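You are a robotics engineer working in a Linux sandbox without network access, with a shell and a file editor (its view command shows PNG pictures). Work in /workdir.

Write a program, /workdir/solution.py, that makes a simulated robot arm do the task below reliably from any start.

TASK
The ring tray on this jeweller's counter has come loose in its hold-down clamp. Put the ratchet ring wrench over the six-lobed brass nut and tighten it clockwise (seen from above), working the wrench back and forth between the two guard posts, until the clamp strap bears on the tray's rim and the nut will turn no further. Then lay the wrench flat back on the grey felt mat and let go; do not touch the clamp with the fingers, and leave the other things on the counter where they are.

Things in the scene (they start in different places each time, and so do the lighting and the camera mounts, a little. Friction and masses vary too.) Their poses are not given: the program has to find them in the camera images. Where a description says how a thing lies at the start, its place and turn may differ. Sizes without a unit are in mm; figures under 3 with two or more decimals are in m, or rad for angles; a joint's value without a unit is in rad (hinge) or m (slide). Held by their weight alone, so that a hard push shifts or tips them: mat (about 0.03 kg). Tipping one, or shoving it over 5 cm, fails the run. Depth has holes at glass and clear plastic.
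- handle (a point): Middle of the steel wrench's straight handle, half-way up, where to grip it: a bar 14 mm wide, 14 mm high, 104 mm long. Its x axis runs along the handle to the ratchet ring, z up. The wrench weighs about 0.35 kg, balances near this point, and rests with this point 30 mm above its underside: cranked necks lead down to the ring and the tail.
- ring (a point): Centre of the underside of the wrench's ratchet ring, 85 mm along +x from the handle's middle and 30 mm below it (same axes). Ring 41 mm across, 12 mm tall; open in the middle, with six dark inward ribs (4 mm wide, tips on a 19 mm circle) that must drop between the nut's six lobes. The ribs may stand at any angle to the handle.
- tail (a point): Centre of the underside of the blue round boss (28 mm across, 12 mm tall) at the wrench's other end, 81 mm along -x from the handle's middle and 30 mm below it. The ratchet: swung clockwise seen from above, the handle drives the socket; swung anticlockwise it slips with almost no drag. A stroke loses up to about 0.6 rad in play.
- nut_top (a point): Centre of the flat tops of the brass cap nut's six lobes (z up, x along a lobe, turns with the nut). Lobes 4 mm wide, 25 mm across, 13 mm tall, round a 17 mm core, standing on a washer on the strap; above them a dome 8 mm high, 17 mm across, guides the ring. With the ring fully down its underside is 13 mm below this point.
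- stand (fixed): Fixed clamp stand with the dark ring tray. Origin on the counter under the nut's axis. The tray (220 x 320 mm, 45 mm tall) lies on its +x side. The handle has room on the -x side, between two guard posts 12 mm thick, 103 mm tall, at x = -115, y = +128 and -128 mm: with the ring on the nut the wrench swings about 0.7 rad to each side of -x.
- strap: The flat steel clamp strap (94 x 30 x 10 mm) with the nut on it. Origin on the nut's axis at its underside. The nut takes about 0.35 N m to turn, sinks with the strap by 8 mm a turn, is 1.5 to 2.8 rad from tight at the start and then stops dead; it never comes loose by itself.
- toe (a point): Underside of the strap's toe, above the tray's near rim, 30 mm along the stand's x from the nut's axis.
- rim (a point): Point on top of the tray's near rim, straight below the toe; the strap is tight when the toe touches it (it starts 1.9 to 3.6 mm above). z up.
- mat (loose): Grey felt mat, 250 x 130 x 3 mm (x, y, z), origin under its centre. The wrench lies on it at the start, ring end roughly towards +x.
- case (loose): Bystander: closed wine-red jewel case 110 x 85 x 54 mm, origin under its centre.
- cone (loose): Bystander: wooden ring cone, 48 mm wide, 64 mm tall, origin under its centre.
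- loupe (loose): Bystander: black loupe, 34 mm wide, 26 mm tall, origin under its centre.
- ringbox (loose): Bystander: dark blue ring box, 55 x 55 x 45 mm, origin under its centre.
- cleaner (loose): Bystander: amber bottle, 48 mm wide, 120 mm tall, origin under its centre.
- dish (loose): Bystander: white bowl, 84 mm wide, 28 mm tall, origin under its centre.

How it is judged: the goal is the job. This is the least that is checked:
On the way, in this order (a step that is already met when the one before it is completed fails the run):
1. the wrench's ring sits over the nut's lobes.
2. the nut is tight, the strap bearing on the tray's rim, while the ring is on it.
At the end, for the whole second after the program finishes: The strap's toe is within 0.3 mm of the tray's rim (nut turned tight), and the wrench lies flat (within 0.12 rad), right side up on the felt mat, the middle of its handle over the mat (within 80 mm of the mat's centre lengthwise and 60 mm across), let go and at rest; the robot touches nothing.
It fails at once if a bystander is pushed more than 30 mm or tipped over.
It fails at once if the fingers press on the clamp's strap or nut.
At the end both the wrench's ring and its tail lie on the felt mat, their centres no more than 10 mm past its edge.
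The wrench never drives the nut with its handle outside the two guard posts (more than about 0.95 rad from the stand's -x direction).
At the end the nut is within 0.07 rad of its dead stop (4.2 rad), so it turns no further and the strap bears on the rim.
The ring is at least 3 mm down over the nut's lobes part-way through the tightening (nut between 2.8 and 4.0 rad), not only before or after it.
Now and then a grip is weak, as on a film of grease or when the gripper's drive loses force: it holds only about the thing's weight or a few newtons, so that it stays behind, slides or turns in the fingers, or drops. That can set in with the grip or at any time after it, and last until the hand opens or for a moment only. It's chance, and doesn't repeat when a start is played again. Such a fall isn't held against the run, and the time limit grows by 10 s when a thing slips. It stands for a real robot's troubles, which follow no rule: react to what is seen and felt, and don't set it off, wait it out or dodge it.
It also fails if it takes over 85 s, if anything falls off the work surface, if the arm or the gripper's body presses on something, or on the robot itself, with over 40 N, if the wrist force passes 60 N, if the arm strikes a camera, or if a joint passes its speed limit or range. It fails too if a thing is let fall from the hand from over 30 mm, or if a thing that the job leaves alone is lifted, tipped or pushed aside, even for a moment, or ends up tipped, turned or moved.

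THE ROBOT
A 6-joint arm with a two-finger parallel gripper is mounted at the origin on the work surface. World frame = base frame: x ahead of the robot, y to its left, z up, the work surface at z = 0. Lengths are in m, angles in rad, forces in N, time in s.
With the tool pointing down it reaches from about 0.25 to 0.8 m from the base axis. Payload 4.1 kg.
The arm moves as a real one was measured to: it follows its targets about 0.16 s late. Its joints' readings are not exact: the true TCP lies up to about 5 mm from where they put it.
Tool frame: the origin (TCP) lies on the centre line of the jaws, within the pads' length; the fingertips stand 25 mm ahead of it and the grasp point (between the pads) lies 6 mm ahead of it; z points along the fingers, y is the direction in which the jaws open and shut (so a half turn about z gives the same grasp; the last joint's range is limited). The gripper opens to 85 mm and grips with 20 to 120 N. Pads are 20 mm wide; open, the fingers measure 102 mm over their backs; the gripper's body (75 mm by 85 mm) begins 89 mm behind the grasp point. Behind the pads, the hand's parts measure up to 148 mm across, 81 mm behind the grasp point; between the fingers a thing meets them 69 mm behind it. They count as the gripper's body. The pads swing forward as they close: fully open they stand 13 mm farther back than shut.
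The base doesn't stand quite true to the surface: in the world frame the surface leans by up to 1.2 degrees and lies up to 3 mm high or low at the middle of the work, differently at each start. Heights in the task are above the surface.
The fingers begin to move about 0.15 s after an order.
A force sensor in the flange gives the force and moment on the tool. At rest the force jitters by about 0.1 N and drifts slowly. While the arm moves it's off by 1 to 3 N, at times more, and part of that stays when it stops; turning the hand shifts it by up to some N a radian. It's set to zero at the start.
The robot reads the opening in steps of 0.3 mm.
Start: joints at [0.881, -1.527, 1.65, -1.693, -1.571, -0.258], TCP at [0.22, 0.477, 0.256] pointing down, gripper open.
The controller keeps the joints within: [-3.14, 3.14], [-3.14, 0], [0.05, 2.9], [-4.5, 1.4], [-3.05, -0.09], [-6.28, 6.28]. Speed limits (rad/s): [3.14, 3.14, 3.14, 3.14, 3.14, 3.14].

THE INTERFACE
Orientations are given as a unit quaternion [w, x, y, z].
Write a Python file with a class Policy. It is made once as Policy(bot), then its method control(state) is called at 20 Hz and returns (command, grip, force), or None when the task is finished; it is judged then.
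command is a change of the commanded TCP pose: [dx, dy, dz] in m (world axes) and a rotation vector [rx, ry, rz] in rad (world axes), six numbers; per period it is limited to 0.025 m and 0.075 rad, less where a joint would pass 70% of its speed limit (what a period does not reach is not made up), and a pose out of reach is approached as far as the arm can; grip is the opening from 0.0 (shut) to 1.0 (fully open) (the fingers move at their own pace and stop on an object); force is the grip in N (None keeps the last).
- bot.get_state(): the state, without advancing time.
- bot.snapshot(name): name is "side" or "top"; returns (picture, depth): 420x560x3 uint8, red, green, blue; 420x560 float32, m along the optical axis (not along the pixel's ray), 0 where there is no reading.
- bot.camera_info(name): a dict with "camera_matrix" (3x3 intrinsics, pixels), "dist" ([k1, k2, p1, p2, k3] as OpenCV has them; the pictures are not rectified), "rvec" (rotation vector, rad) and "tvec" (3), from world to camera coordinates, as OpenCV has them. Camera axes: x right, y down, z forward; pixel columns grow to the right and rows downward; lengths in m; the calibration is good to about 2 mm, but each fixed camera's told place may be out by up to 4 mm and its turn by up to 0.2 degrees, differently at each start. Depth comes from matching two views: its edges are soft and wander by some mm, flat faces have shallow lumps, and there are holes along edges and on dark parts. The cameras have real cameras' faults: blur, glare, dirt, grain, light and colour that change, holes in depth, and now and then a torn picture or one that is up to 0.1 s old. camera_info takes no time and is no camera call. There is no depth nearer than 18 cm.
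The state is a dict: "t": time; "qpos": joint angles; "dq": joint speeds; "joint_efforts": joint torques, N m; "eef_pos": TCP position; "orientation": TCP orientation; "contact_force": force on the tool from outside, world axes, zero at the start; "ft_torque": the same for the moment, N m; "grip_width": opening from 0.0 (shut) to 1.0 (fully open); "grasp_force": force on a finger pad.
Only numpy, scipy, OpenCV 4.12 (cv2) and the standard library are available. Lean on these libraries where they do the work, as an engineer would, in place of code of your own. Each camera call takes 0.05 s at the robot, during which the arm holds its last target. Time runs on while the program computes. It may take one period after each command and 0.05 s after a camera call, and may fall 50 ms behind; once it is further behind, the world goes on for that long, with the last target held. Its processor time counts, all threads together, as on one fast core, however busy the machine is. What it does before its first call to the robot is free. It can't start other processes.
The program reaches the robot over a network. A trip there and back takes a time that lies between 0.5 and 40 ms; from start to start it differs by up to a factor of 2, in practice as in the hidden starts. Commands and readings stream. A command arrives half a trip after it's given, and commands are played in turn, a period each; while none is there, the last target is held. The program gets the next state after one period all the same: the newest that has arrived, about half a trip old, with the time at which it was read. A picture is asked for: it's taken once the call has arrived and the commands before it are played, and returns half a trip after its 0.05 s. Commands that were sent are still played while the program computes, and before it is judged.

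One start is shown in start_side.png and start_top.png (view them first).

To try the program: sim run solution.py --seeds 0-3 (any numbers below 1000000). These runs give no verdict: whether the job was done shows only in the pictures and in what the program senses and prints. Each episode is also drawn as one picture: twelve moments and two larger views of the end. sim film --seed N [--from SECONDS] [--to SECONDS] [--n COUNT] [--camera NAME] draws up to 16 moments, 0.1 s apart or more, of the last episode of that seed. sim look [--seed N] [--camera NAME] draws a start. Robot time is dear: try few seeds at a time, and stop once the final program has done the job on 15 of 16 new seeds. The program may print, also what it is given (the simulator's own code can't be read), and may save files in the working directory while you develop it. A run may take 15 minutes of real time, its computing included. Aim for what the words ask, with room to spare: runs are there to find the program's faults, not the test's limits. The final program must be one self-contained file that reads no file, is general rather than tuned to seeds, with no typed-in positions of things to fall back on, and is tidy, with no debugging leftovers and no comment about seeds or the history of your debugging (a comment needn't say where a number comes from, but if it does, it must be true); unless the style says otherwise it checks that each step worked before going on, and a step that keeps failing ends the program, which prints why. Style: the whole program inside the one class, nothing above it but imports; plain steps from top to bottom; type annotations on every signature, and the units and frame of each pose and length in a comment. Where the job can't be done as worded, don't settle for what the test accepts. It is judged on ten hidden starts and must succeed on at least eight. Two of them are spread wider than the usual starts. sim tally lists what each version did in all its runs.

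View /workdir/start_side.png

View /workdir/start_top.png

```bash
cd /workdir; ls -la; sim --help; sim run --help; sim look --help; sim film --help; nproc; python3 -c "import matplotlib; print(matplotlib.__version__)"; python3 --version
```

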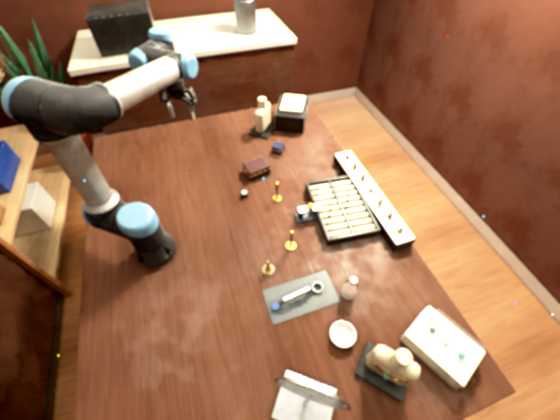

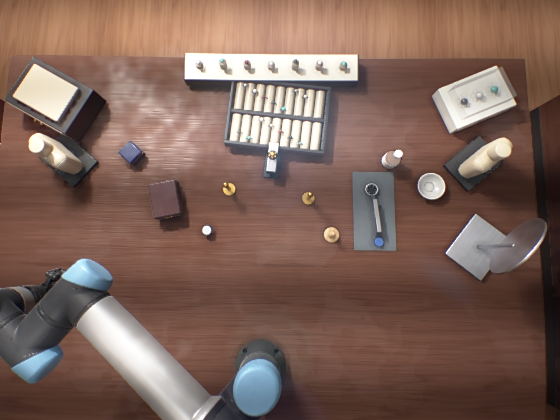

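```text
total 552
drwxr-xr-x  3 agent agent   4096 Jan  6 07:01 .
drwxr-xr-x 23 root  root    4096 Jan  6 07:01 ..
drwxr-xr-x  2 agent agent   4096 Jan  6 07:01 pics
-rw-r--r--  1 agent agent 294300 Jan  1  1970 start_side.png
-rw-r--r--  1 agent agent 255594 Jan  1  1970 start_top.png
usage: sim [-h] {run,look,film,tally} ...

positional arguments:
  {run,look,film,tally}

options:
  -h, --help            show this help message and exit
usage: sim run [-h] [--seeds SEEDS] [--film] program

positional arguments:
  program

options:
  -h, --help     show this help message and exit
  --seeds SEEDS
  --film
usage: sim look [-h] [--seed SEED] [--camera CAMERA]

options:
  -h, --help       show this help message and exit
  --seed SEED
  --camera CAMERA
usage: sim film [-h] [--seed SEED] [--from START] [--to STOP] [--n N]
                [--camera CAMERA]

options:
  -h, --help       show this help message and exit
  --seed SEED
  --from START
  --to STOP
  --n N
  --camera CAMERA
4
Python 3.13.15
Traceback (most recent call last):
  File "<string>", line 1, in <module>
    import matplotlib; print(matplotlib.__version__)
    ^^^^^^^^^^^^^^^^^
ModuleNotFoundError: No module named 'matplotlib'
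```

```bash
cd /workdir; mkdir -p data; cat > grab.py <<'E'
import numpy as np, pickle, time, os
class Policy:
    def __init__(s, bot):
        s.bot=bot
    def control(s, st):
        d={'state':st}
        for c in ('top','side'):
            d[c]=[s.bot.snapshot(c) for _ in range(8)]
            d[c+'_info']=s.bot.camera_info(c)
        n=len(os.listdir('/workdir/data'))
        pickle.dump(d,open('/workdir/data/g%d_%d.pkl'%(n,int(time.time()*1000)%100000),'wb'))
        print(st, d['top_info'], d['side_info'], s.bot.get_state()['t'])
        return None
E
time sim run grab.py --seeds 0-3; ls data pics; sim tally
```

```text
seed 0: ran (2.2 s)
  peaks (forces smoothed over 0.04 s; joint_speed as a share of its limit): {'wrist_N': 0.02, 'joint_speed': 0.0}
  printed:
    {'t': 0.0, 'qpos': array([ 0.880884, -1.527108,  1.64964 , -1.693188, -1.5708  , -0.258156]), 'dq': array([ 0.00074908, -0.00019558, -0.00090904, -0.00075456, -0.00072601,
           -0.00013311]), 'joint_efforts': array([-3.85775286e-02, -2.52502187e+01, -2.28985510e+01, -2.52026854e+00,
           -1.94835357e-02,  1.04787165e-02]), 'eef_pos': array([0.21970734, 0.47678577, 0.256142  ]), 'orientation': array([ 2.32433639e-05,  8.42159899e-01,  5.39227873e-01, -6.62270449e-05]), 'contact_force': array([0., 0., 0.]), 'ft_torque': array([-6.04332893e-05, -8.50315688e-04,  5.14364803e-04]), 'grasp_force': 0.0, 'grip_width': 1.0000936768149882} {'camera_matrix': array([[414.6625,   0.    , 275.825 ],
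           [  0.    , 414.6625, 189.2   ],
           [  0.    ,   0.    ,   1.    ]]), 'dist': array([ 0.16, -0.22,  0.  ,  0.  ,  0.  ]), 'rvec': array([ 2.13406911, -2.14817828,  0.14774627]), 'tvec': array([-0.05240622,  0.53070059,  1.23620802])} {'camera_matrix': array([[293. ,   0. , 283. ],
           [  0. , 293. , 217.5],
           [  0. ,   0. ,   1. ]]), 'dist': array([-0.0303,  0.    ,  0.    ,  0.    ,  0.    ]), 'rvec': array([ 2.40884546, -0.41311093,  0.15371474]), 'tvec': array([-0.5159327 ,  0.14277412,  1.11427921])} 0.9
seed 1: ran (2.22 s)
  peaks (forces smoothed over 0.04 s; joint_speed as a share of its limit): {'wrist_N': 0.03, 'joint_speed': 0.0}
  printed:
    {'t': 0.0, 'qpos': array([ 0.880908, -1.527084,  1.649604, -1.693212, -1.570788, -0.258084]), 'dq': array([-5.12020697e-06,  5.15296833e-04, -1.18539610e-03,  4.84320638e-05,
            1.21197526e-03,  3.95606243e-04]), 'joint_efforts': array([-4.71873257e-01, -2.44771541e+01, -2.29683213e+01, -2.54986921e+00,
            1.66889356e-03,  2.42930996e-02]), 'eef_pos': array([0.21970662, 0.47680938, 0.25614982]), 'orientation': array([ 1.20198770e-05,  8.42172842e-01,  5.39207661e-01, -5.09301135e-05]), 'contact_force': array([0., 0., 0.]), 'ft_torque': array([0.00985564, 0.00657005, 0.00371371]), 'grasp_force': 0.0, 'grip_width': 1.0000936768149882} {'camera_matrix': array([[414.6625,   0.    , 275.825 ],
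           [  0.    , 414.6625, 189.2   ],
           [  0.    ,   0.    ,   1.    ]]), 'dist': array([ 0.16, -0.22,  0.  ,  0.  ,  0.  ]), 'rvec': array([ 2.12789591, -2.17123669,  0.14899323]), 'tvec': array([-0.03197201,  0.53030039,  1.26180105])} {'camera_matrix': array([[293. ,   0. , 283. ],
           [  0. , 293. , 217.5],
           [  0. ,   0. ,   1. ]]), 'dist': array([-0.0303,  0.    ,  0.    ,  0.    ,  0.    ]), 'rvec': array([ 2.42463646, -0.46372092,  0.11822091]), 'tvec': array([-0.50309787,  0.1719022 ,  1.12291817])} 0.9167
seed 2: ran (2.25 s, 0.07 s of it while the program computed)
  peaks (forces smoothed over 0.04 s; joint_speed as a share of its limit): {'wrist_N': 0.02, 'joint_speed': 0.0}
  printed:
    {'t': 0.0, 'qpos': array([ 0.880932, -1.527084,  1.649616, -1.6932  , -1.570824, -0.258072]), 'dq': array([-0.00023564, -0.00031566,  0.00051943,  0.00027885,  0.000475  ,
           -0.00050009]), 'joint_efforts': array([ 6.59602283e-02, -2.54930732e+01, -2.28773969e+01, -2.51271416e+00,
           -1.49906987e-02, -1.88619136e-02]), 'eef_pos': array([0.21969835, 0.47680247, 0.25614276]), 'orientation': array([ 3.28319702e-05,  8.42169605e-01,  5.39212715e-01, -5.68370906e-05]), 'contact_force': array([0., 0., 0.]), 'ft_torque': array([-0.0001513 ,  0.00143181,  0.00107972]), 'grasp_force': 0.0, 'grip_width': 1.0000936768149882} {'camera_matrix': array([[414.6625,   0.    , 275.825 ],
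           [  0.    , 414.6625, 189.2   ],
           [  0.    ,   0.    ,   1.    ]]), 'dist': array([ 0.16, -0.22,  0.  ,  0.  ,  0.  ]), 'rvec': array([ 2.16307176, -2.12947711,  0.176829  ]), 'tvec': array([-0.06336608,  0.53115679,  1.25483421])} {'camera_matrix': array([[293. ,   0. , 283. ],
           [  0. , 293. , 217.5],
           [  0. ,   0. ,   1. ]]), 'dist': array([-0.0303,  0.    ,  0.    ,  0.    ,  0.    ]), 'rvec': array([ 2.4313218 , -0.44779255,  0.16668746]), 'tvec': array([-0.52387161,  0.14841461,  1.12371935])} 0.95
seed 3: ran (2.19 s)
  peaks (forces smoothed over 0.04 s; joint_speed as a share of its limit): {'wrist_N': 0.03, 'joint_speed': 0.0}
  printed:
    {'t': 0.0, 'qpos': array([ 0.880908, -1.527096,  1.649592, -1.6932  , -1.570764, -0.258096]), 'dq': array([-5.18274002e-04,  8.54410933e-04, -3.89681040e-04,  7.27677317e-04,
            7.11682551e-05, -7.17236507e-04]), 'joint_efforts': array([ 5.56110766e-01, -2.57009728e+01, -2.28628188e+01, -2.47571543e+00,
            2.73183739e-02, -3.71396201e-03]), 'eef_pos': array([0.21970103, 0.47681329, 0.25616058]), 'orientation': array([-1.24165704e-06,  8.42169607e-01,  5.39212714e-01, -4.88955311e-05]), 'contact_force': array([0., 0., 0.]), 'ft_torque': array([-0.0077588 ,  0.00121524,  0.00591473]), 'grasp_force': 0.0, 'grip_width': 1.0000936768149882} {'camera_matrix': array([[414.6625,   0.    , 275.825 ],
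           [  0.    , 414.6625, 189.2   ],
           [  0.    ,   0.    ,   1.    ]]), 'dist': array([ 0.16, -0.22,  0.  ,  0.  ,  0.  ]), 'rvec': array([ 2.16460049, -2.11647988,  0.137819  ]), 'tvec': array([-0.03983828,  0.50866391,  1.25945554])} {'camera_matrix': array([[293. ,   0. , 283. ],
           [  0. , 293. , 217.5],
           [  0. ,   0. ,   1. ]]), 'dist': array([-0.0303,  0.    ,  0.    ,  0.    ,  0.    ]), 'rvec': array([ 2.41646534, -0.4277838 ,  0.18792159]), 'tvec': array([-0.50175461,  0.13963741,  1.08804194])} 0.8917
4 run
data:
g0_31140.pkl
g1_31872.pkl
g2_32184.pkl
g3_32670.pkl

pics:
version 1, grab.py: 4 runs, on seeds 0-3; peak wrist force 0 N, highest fall 0 mm, largest shift of a thing to be left alone 0 mm
The program as it stands hasn't run.

real	0m18.019s
user	0m0.034s
sys	0m0.008s
```

```bash
cd /workdir; sim run grab.py --seeds 4-11 | grep -c ran; cat > view.py <<'E'
import pickle,glob,numpy as np,cv2,sys
fs=sorted(glob.glob('data/g*.pkl'),key=lambda f:int(f.split('/g')[1].split('_')[0]))
ims=[]
for f in fs:
    d=pickle.load(open(f,'rb'))
    ims.append(d['top'][0][0][...,::-1])
cv2.imwrite('pics/all.png',np.vstack([np.hstack(ims[i:i+3]) for i in range(0,12,3)]))
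d=pickle.load(open(fs[0],'rb'))
im=np.median([x[0] for x in d['top']],0).astype(np.uint8)[...,::-1]
dep=d['top'][0][1]
cv2.imwrite('pics/a.png',np.vstack([cv2.resize(im[110:270,190:440],None,fx=5,fy=5,interpolation=cv2.INTER_CUBIC),cv2.resize(cv2.applyColorMap(np.clip((dep[110:270,190:440]-1.05)/0.25*255,0,255).astype(np.uint8),cv2.COLORMAP_TURBO),None,fx=5,fy=5,interpolation=cv2.INTER_NEAREST)]))
E
python3 view.py; ls data pics
```

View /workdir/pics/all.png

View /workdir/pics/a.png

```text
8
data:
g0_31140.pkl
g10_79938.pkl
g11_80502.pkl
g1_31872.pkl
g2_32184.pkl
g3_32670.pkl
g4_62444.pkl
g5_62501.pkl
g6_62771.pkl
g7_63178.pkl
g8_78489.pkl
g9_79660.pkl

pics:
a.png
all.png
```

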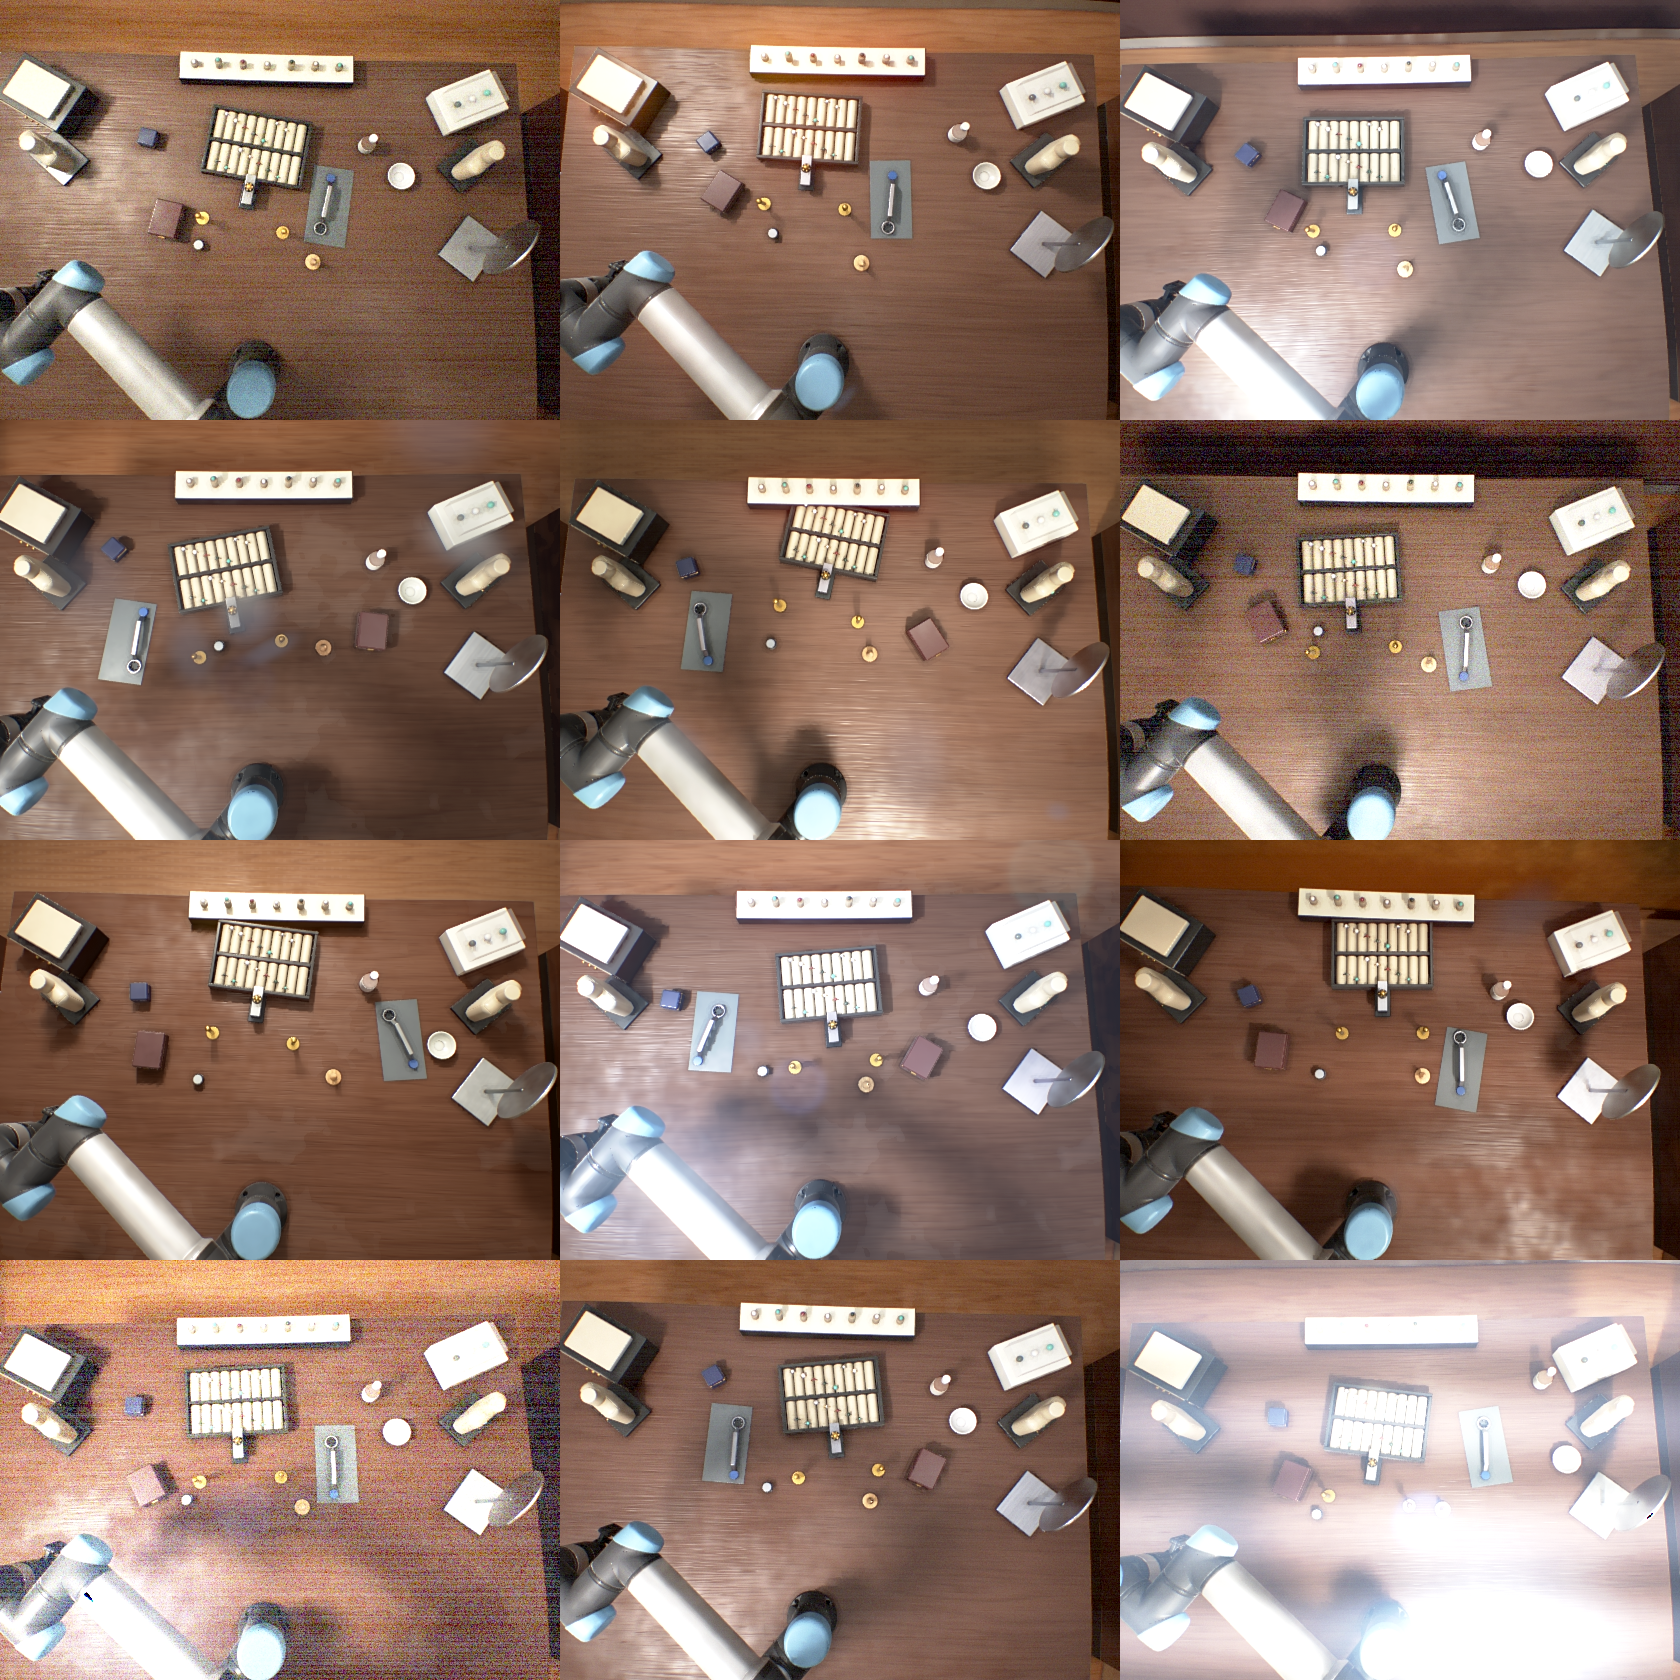

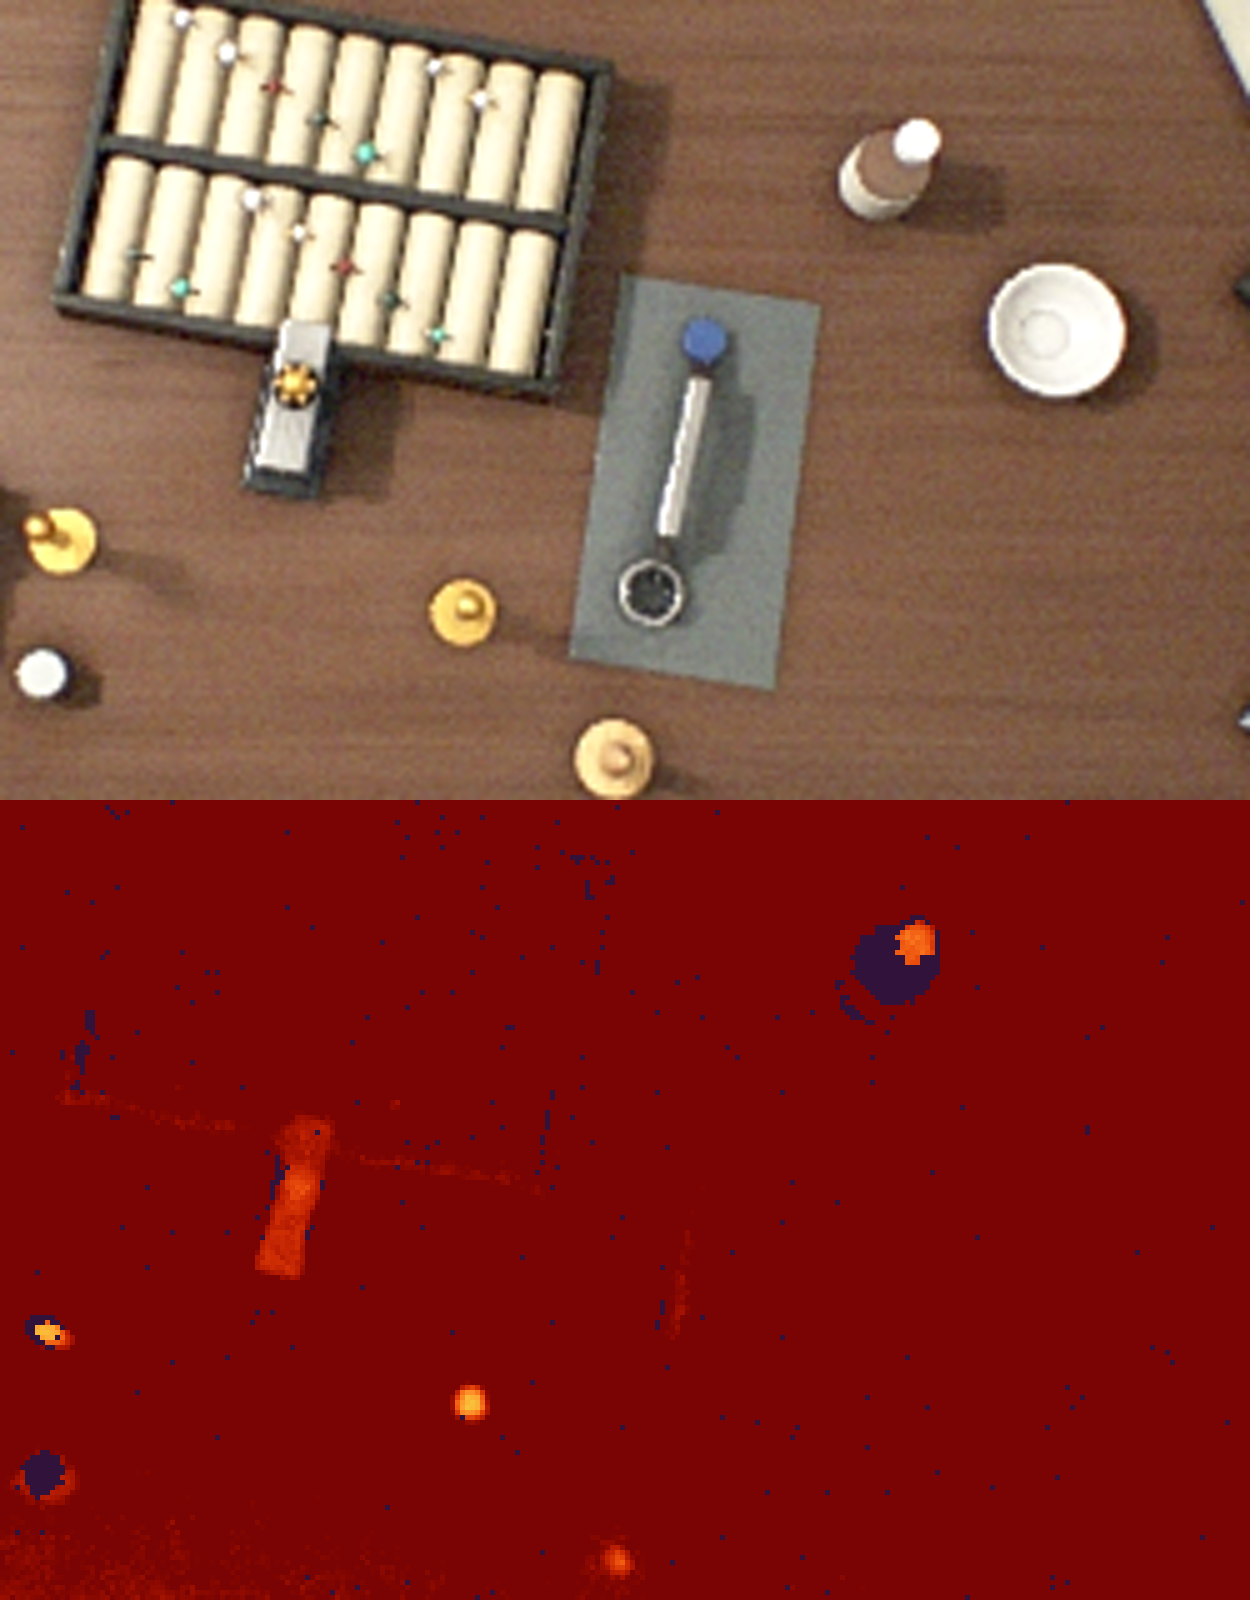

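```bash
cd /workdir; cat > lib.py <<'E'
import pickle,glob,numpy as np,cv2,sys
from scipy import ndimage
fs=sorted(glob.glob('data/g*.pkl'),key=lambda f:int(f.split('/g')[1].split('_')[0]))
def load(i): return pickle.load(open(fs[i],'rb'))
def cloud(info,dep):
    v,u=np.mgrid[:420,:560]
    n=cv2.undistortPoints(np.stack([u,v],-1).reshape(-1,1,2).astype(np.float64),info['camera_matrix'],info['dist']).reshape(420,560,2)
    R=cv2.Rodrigues(info['rvec'])[0]
    pc=np.dstack([n,np.ones((420,560))])*dep[...,None]
    return (pc-info['tvec'])@R
def fuse(fr):
    im=np.mean([x[0] for x in fr],0)
    D=np.array([x[1] for x in fr]); c=(D>0).sum(0)
    return im, np.where(c>=len(fr)/3, D.sum(0)/np.maximum(c,1), np.nan)
def plane(P):
    m=np.isfinite(P[...,2])&(P[...,0]>0.2)&(P[...,0]<0.8)&(abs(P[...,1])<0.5)&(abs(P[...,2])<0.03)
    Q=P[m]; A=np.c_[Q[:,:2],np.ones(len(Q))]; k=np.ones(len(Q),bool)
    for t in (0.01,0.005,0.003,0.002,0.002):
        c=np.linalg.lstsq(A[k],Q[k,2],rcond=None)[0]; k=abs(A@c-Q[:,2])<t
    return c
def proj(info,P):
    return cv2.projectPoints(P.reshape(-1,1,3).astype(float),info['rvec'],info['tvec'],info['camera_matrix'],info['dist'])[0].reshape(P.shape[:-1]+(2,))
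E
cat > view.py <<'E'
from lib import *
rows=[]
for i in range(12):
    d=load(i); r=[]
    for c in ('top','side'):
        im,dep=fuse(d[c]); P=cloud(d[c+'_info'],dep); pl=plane(P)
        R=cv2.Rodrigues(d[c+'_info']['rvec'])[0]
        print(i,c,pl.round(4),(-R.T@d[c+'_info']['tvec']).round(3), (pl@[.5,0,1]).round(4))
        H=P[...,2]-P[...,:2]@pl[:2]-pl[2]
        h=cv2.applyColorMap(np.clip((np.nan_to_num(H,nan=-1)+0.01)/0.11*255,0,255).astype(np.uint8),cv2.COLORMAP_TURBO)
        sl=(slice(90,290),slice(90,440)) if c=='top' else (slice(130,330),slice(120,470))
        r+= [im[...,::-1].astype(np.uint8)[sl],h[sl]]
    rows.append(np.hstack(r))
cv2.imwrite('pics/a.png',cv2.resize(np.vstack([rows[i] for i in (0,3,5,9,11)]),None,fx=1.4,fy=1.4))
E
python3 view.py
```

View /workdir/pics/a.png

```text
0 top [ 0.0059  0.013  -0.0032] [ 0.334 -0.043  1.322] -0.0002
0 side [ 0.0077  0.015  -0.0062] [ 0.272 -0.734  0.972] -0.0023
1 top [ 0.0193  0.0032 -0.0111] [ 0.325 -0.049  1.318] -0.0014
1 side [ 0.0191  0.0019 -0.0157] [ 0.241 -0.722  0.936] -0.0062
2 top [-0.0176  0.0029  0.0124] [ 0.35  -0.041  1.323] 0.0036
2 side [-0.0183 -0.0016  0.0041] [ 0.296 -0.723  0.966] -0.005
3 top [-0.0005  0.0129  0.0058] [ 0.344 -0.067  1.3  ] 0.0055
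3 side [-0.0045  0.0131  0.0028] [ 0.281 -0.749  0.943] 0.0006
4 top [-0.0128 -0.0036  0.0068] [ 0.345 -0.05   1.329] 0.0004
4 side [-0.0135 -0.0014  0.009 ] [ 0.307 -0.747  0.985] 0.0023
5 top [-0.0135 -0.0002  0.0103] [ 0.384 -0.061  1.317] 0.0036
5 side [-0.0121  0.0026  0.0137] [ 0.295 -0.743  0.963] 0.0077
6 top [ 0.0111  0.0147 -0.003 ] [ 0.314 -0.072  1.303] 0.0026
6 side [ 0.0088  0.0154 -0.0049] [ 0.253 -0.759  0.955] -0.0005
7 top [-0.0002  0.0182  0.0008] [ 0.338 -0.052  1.311] 0.0007
7 side [0.0004 0.019  0.0027] [ 0.264 -0.743  0.954] 0.0029
8 top [-0.0078 -0.0015  0.005 ] [ 0.369 -0.03   1.315] 0.0011
8 side [-0.009  -0.0037 -0.0004] [ 0.302 -0.734  0.987] -0.0049
9 top [-0.0133 -0.0079  0.0037] [ 0.354 -0.034  1.325] -0.0029
9 side [-0.0158 -0.0039  0.0061] [ 0.307 -0.715  0.978] -0.0018
10 top [-0.0136  0.0102  0.0102] [ 0.382 -0.06   1.333] 0.0034
10 side [-0.0159  0.0105  0.0114] [ 0.311 -0.728  0.985] 0.0034
11 top [ 0.0055 -0.0079 -0.0057] [ 0.325 -0.041  1.326] -0.003
11 side [ 0.0073 -0.0057 -0.0049] [ 0.279 -0.734  0.988] -0.0012
```

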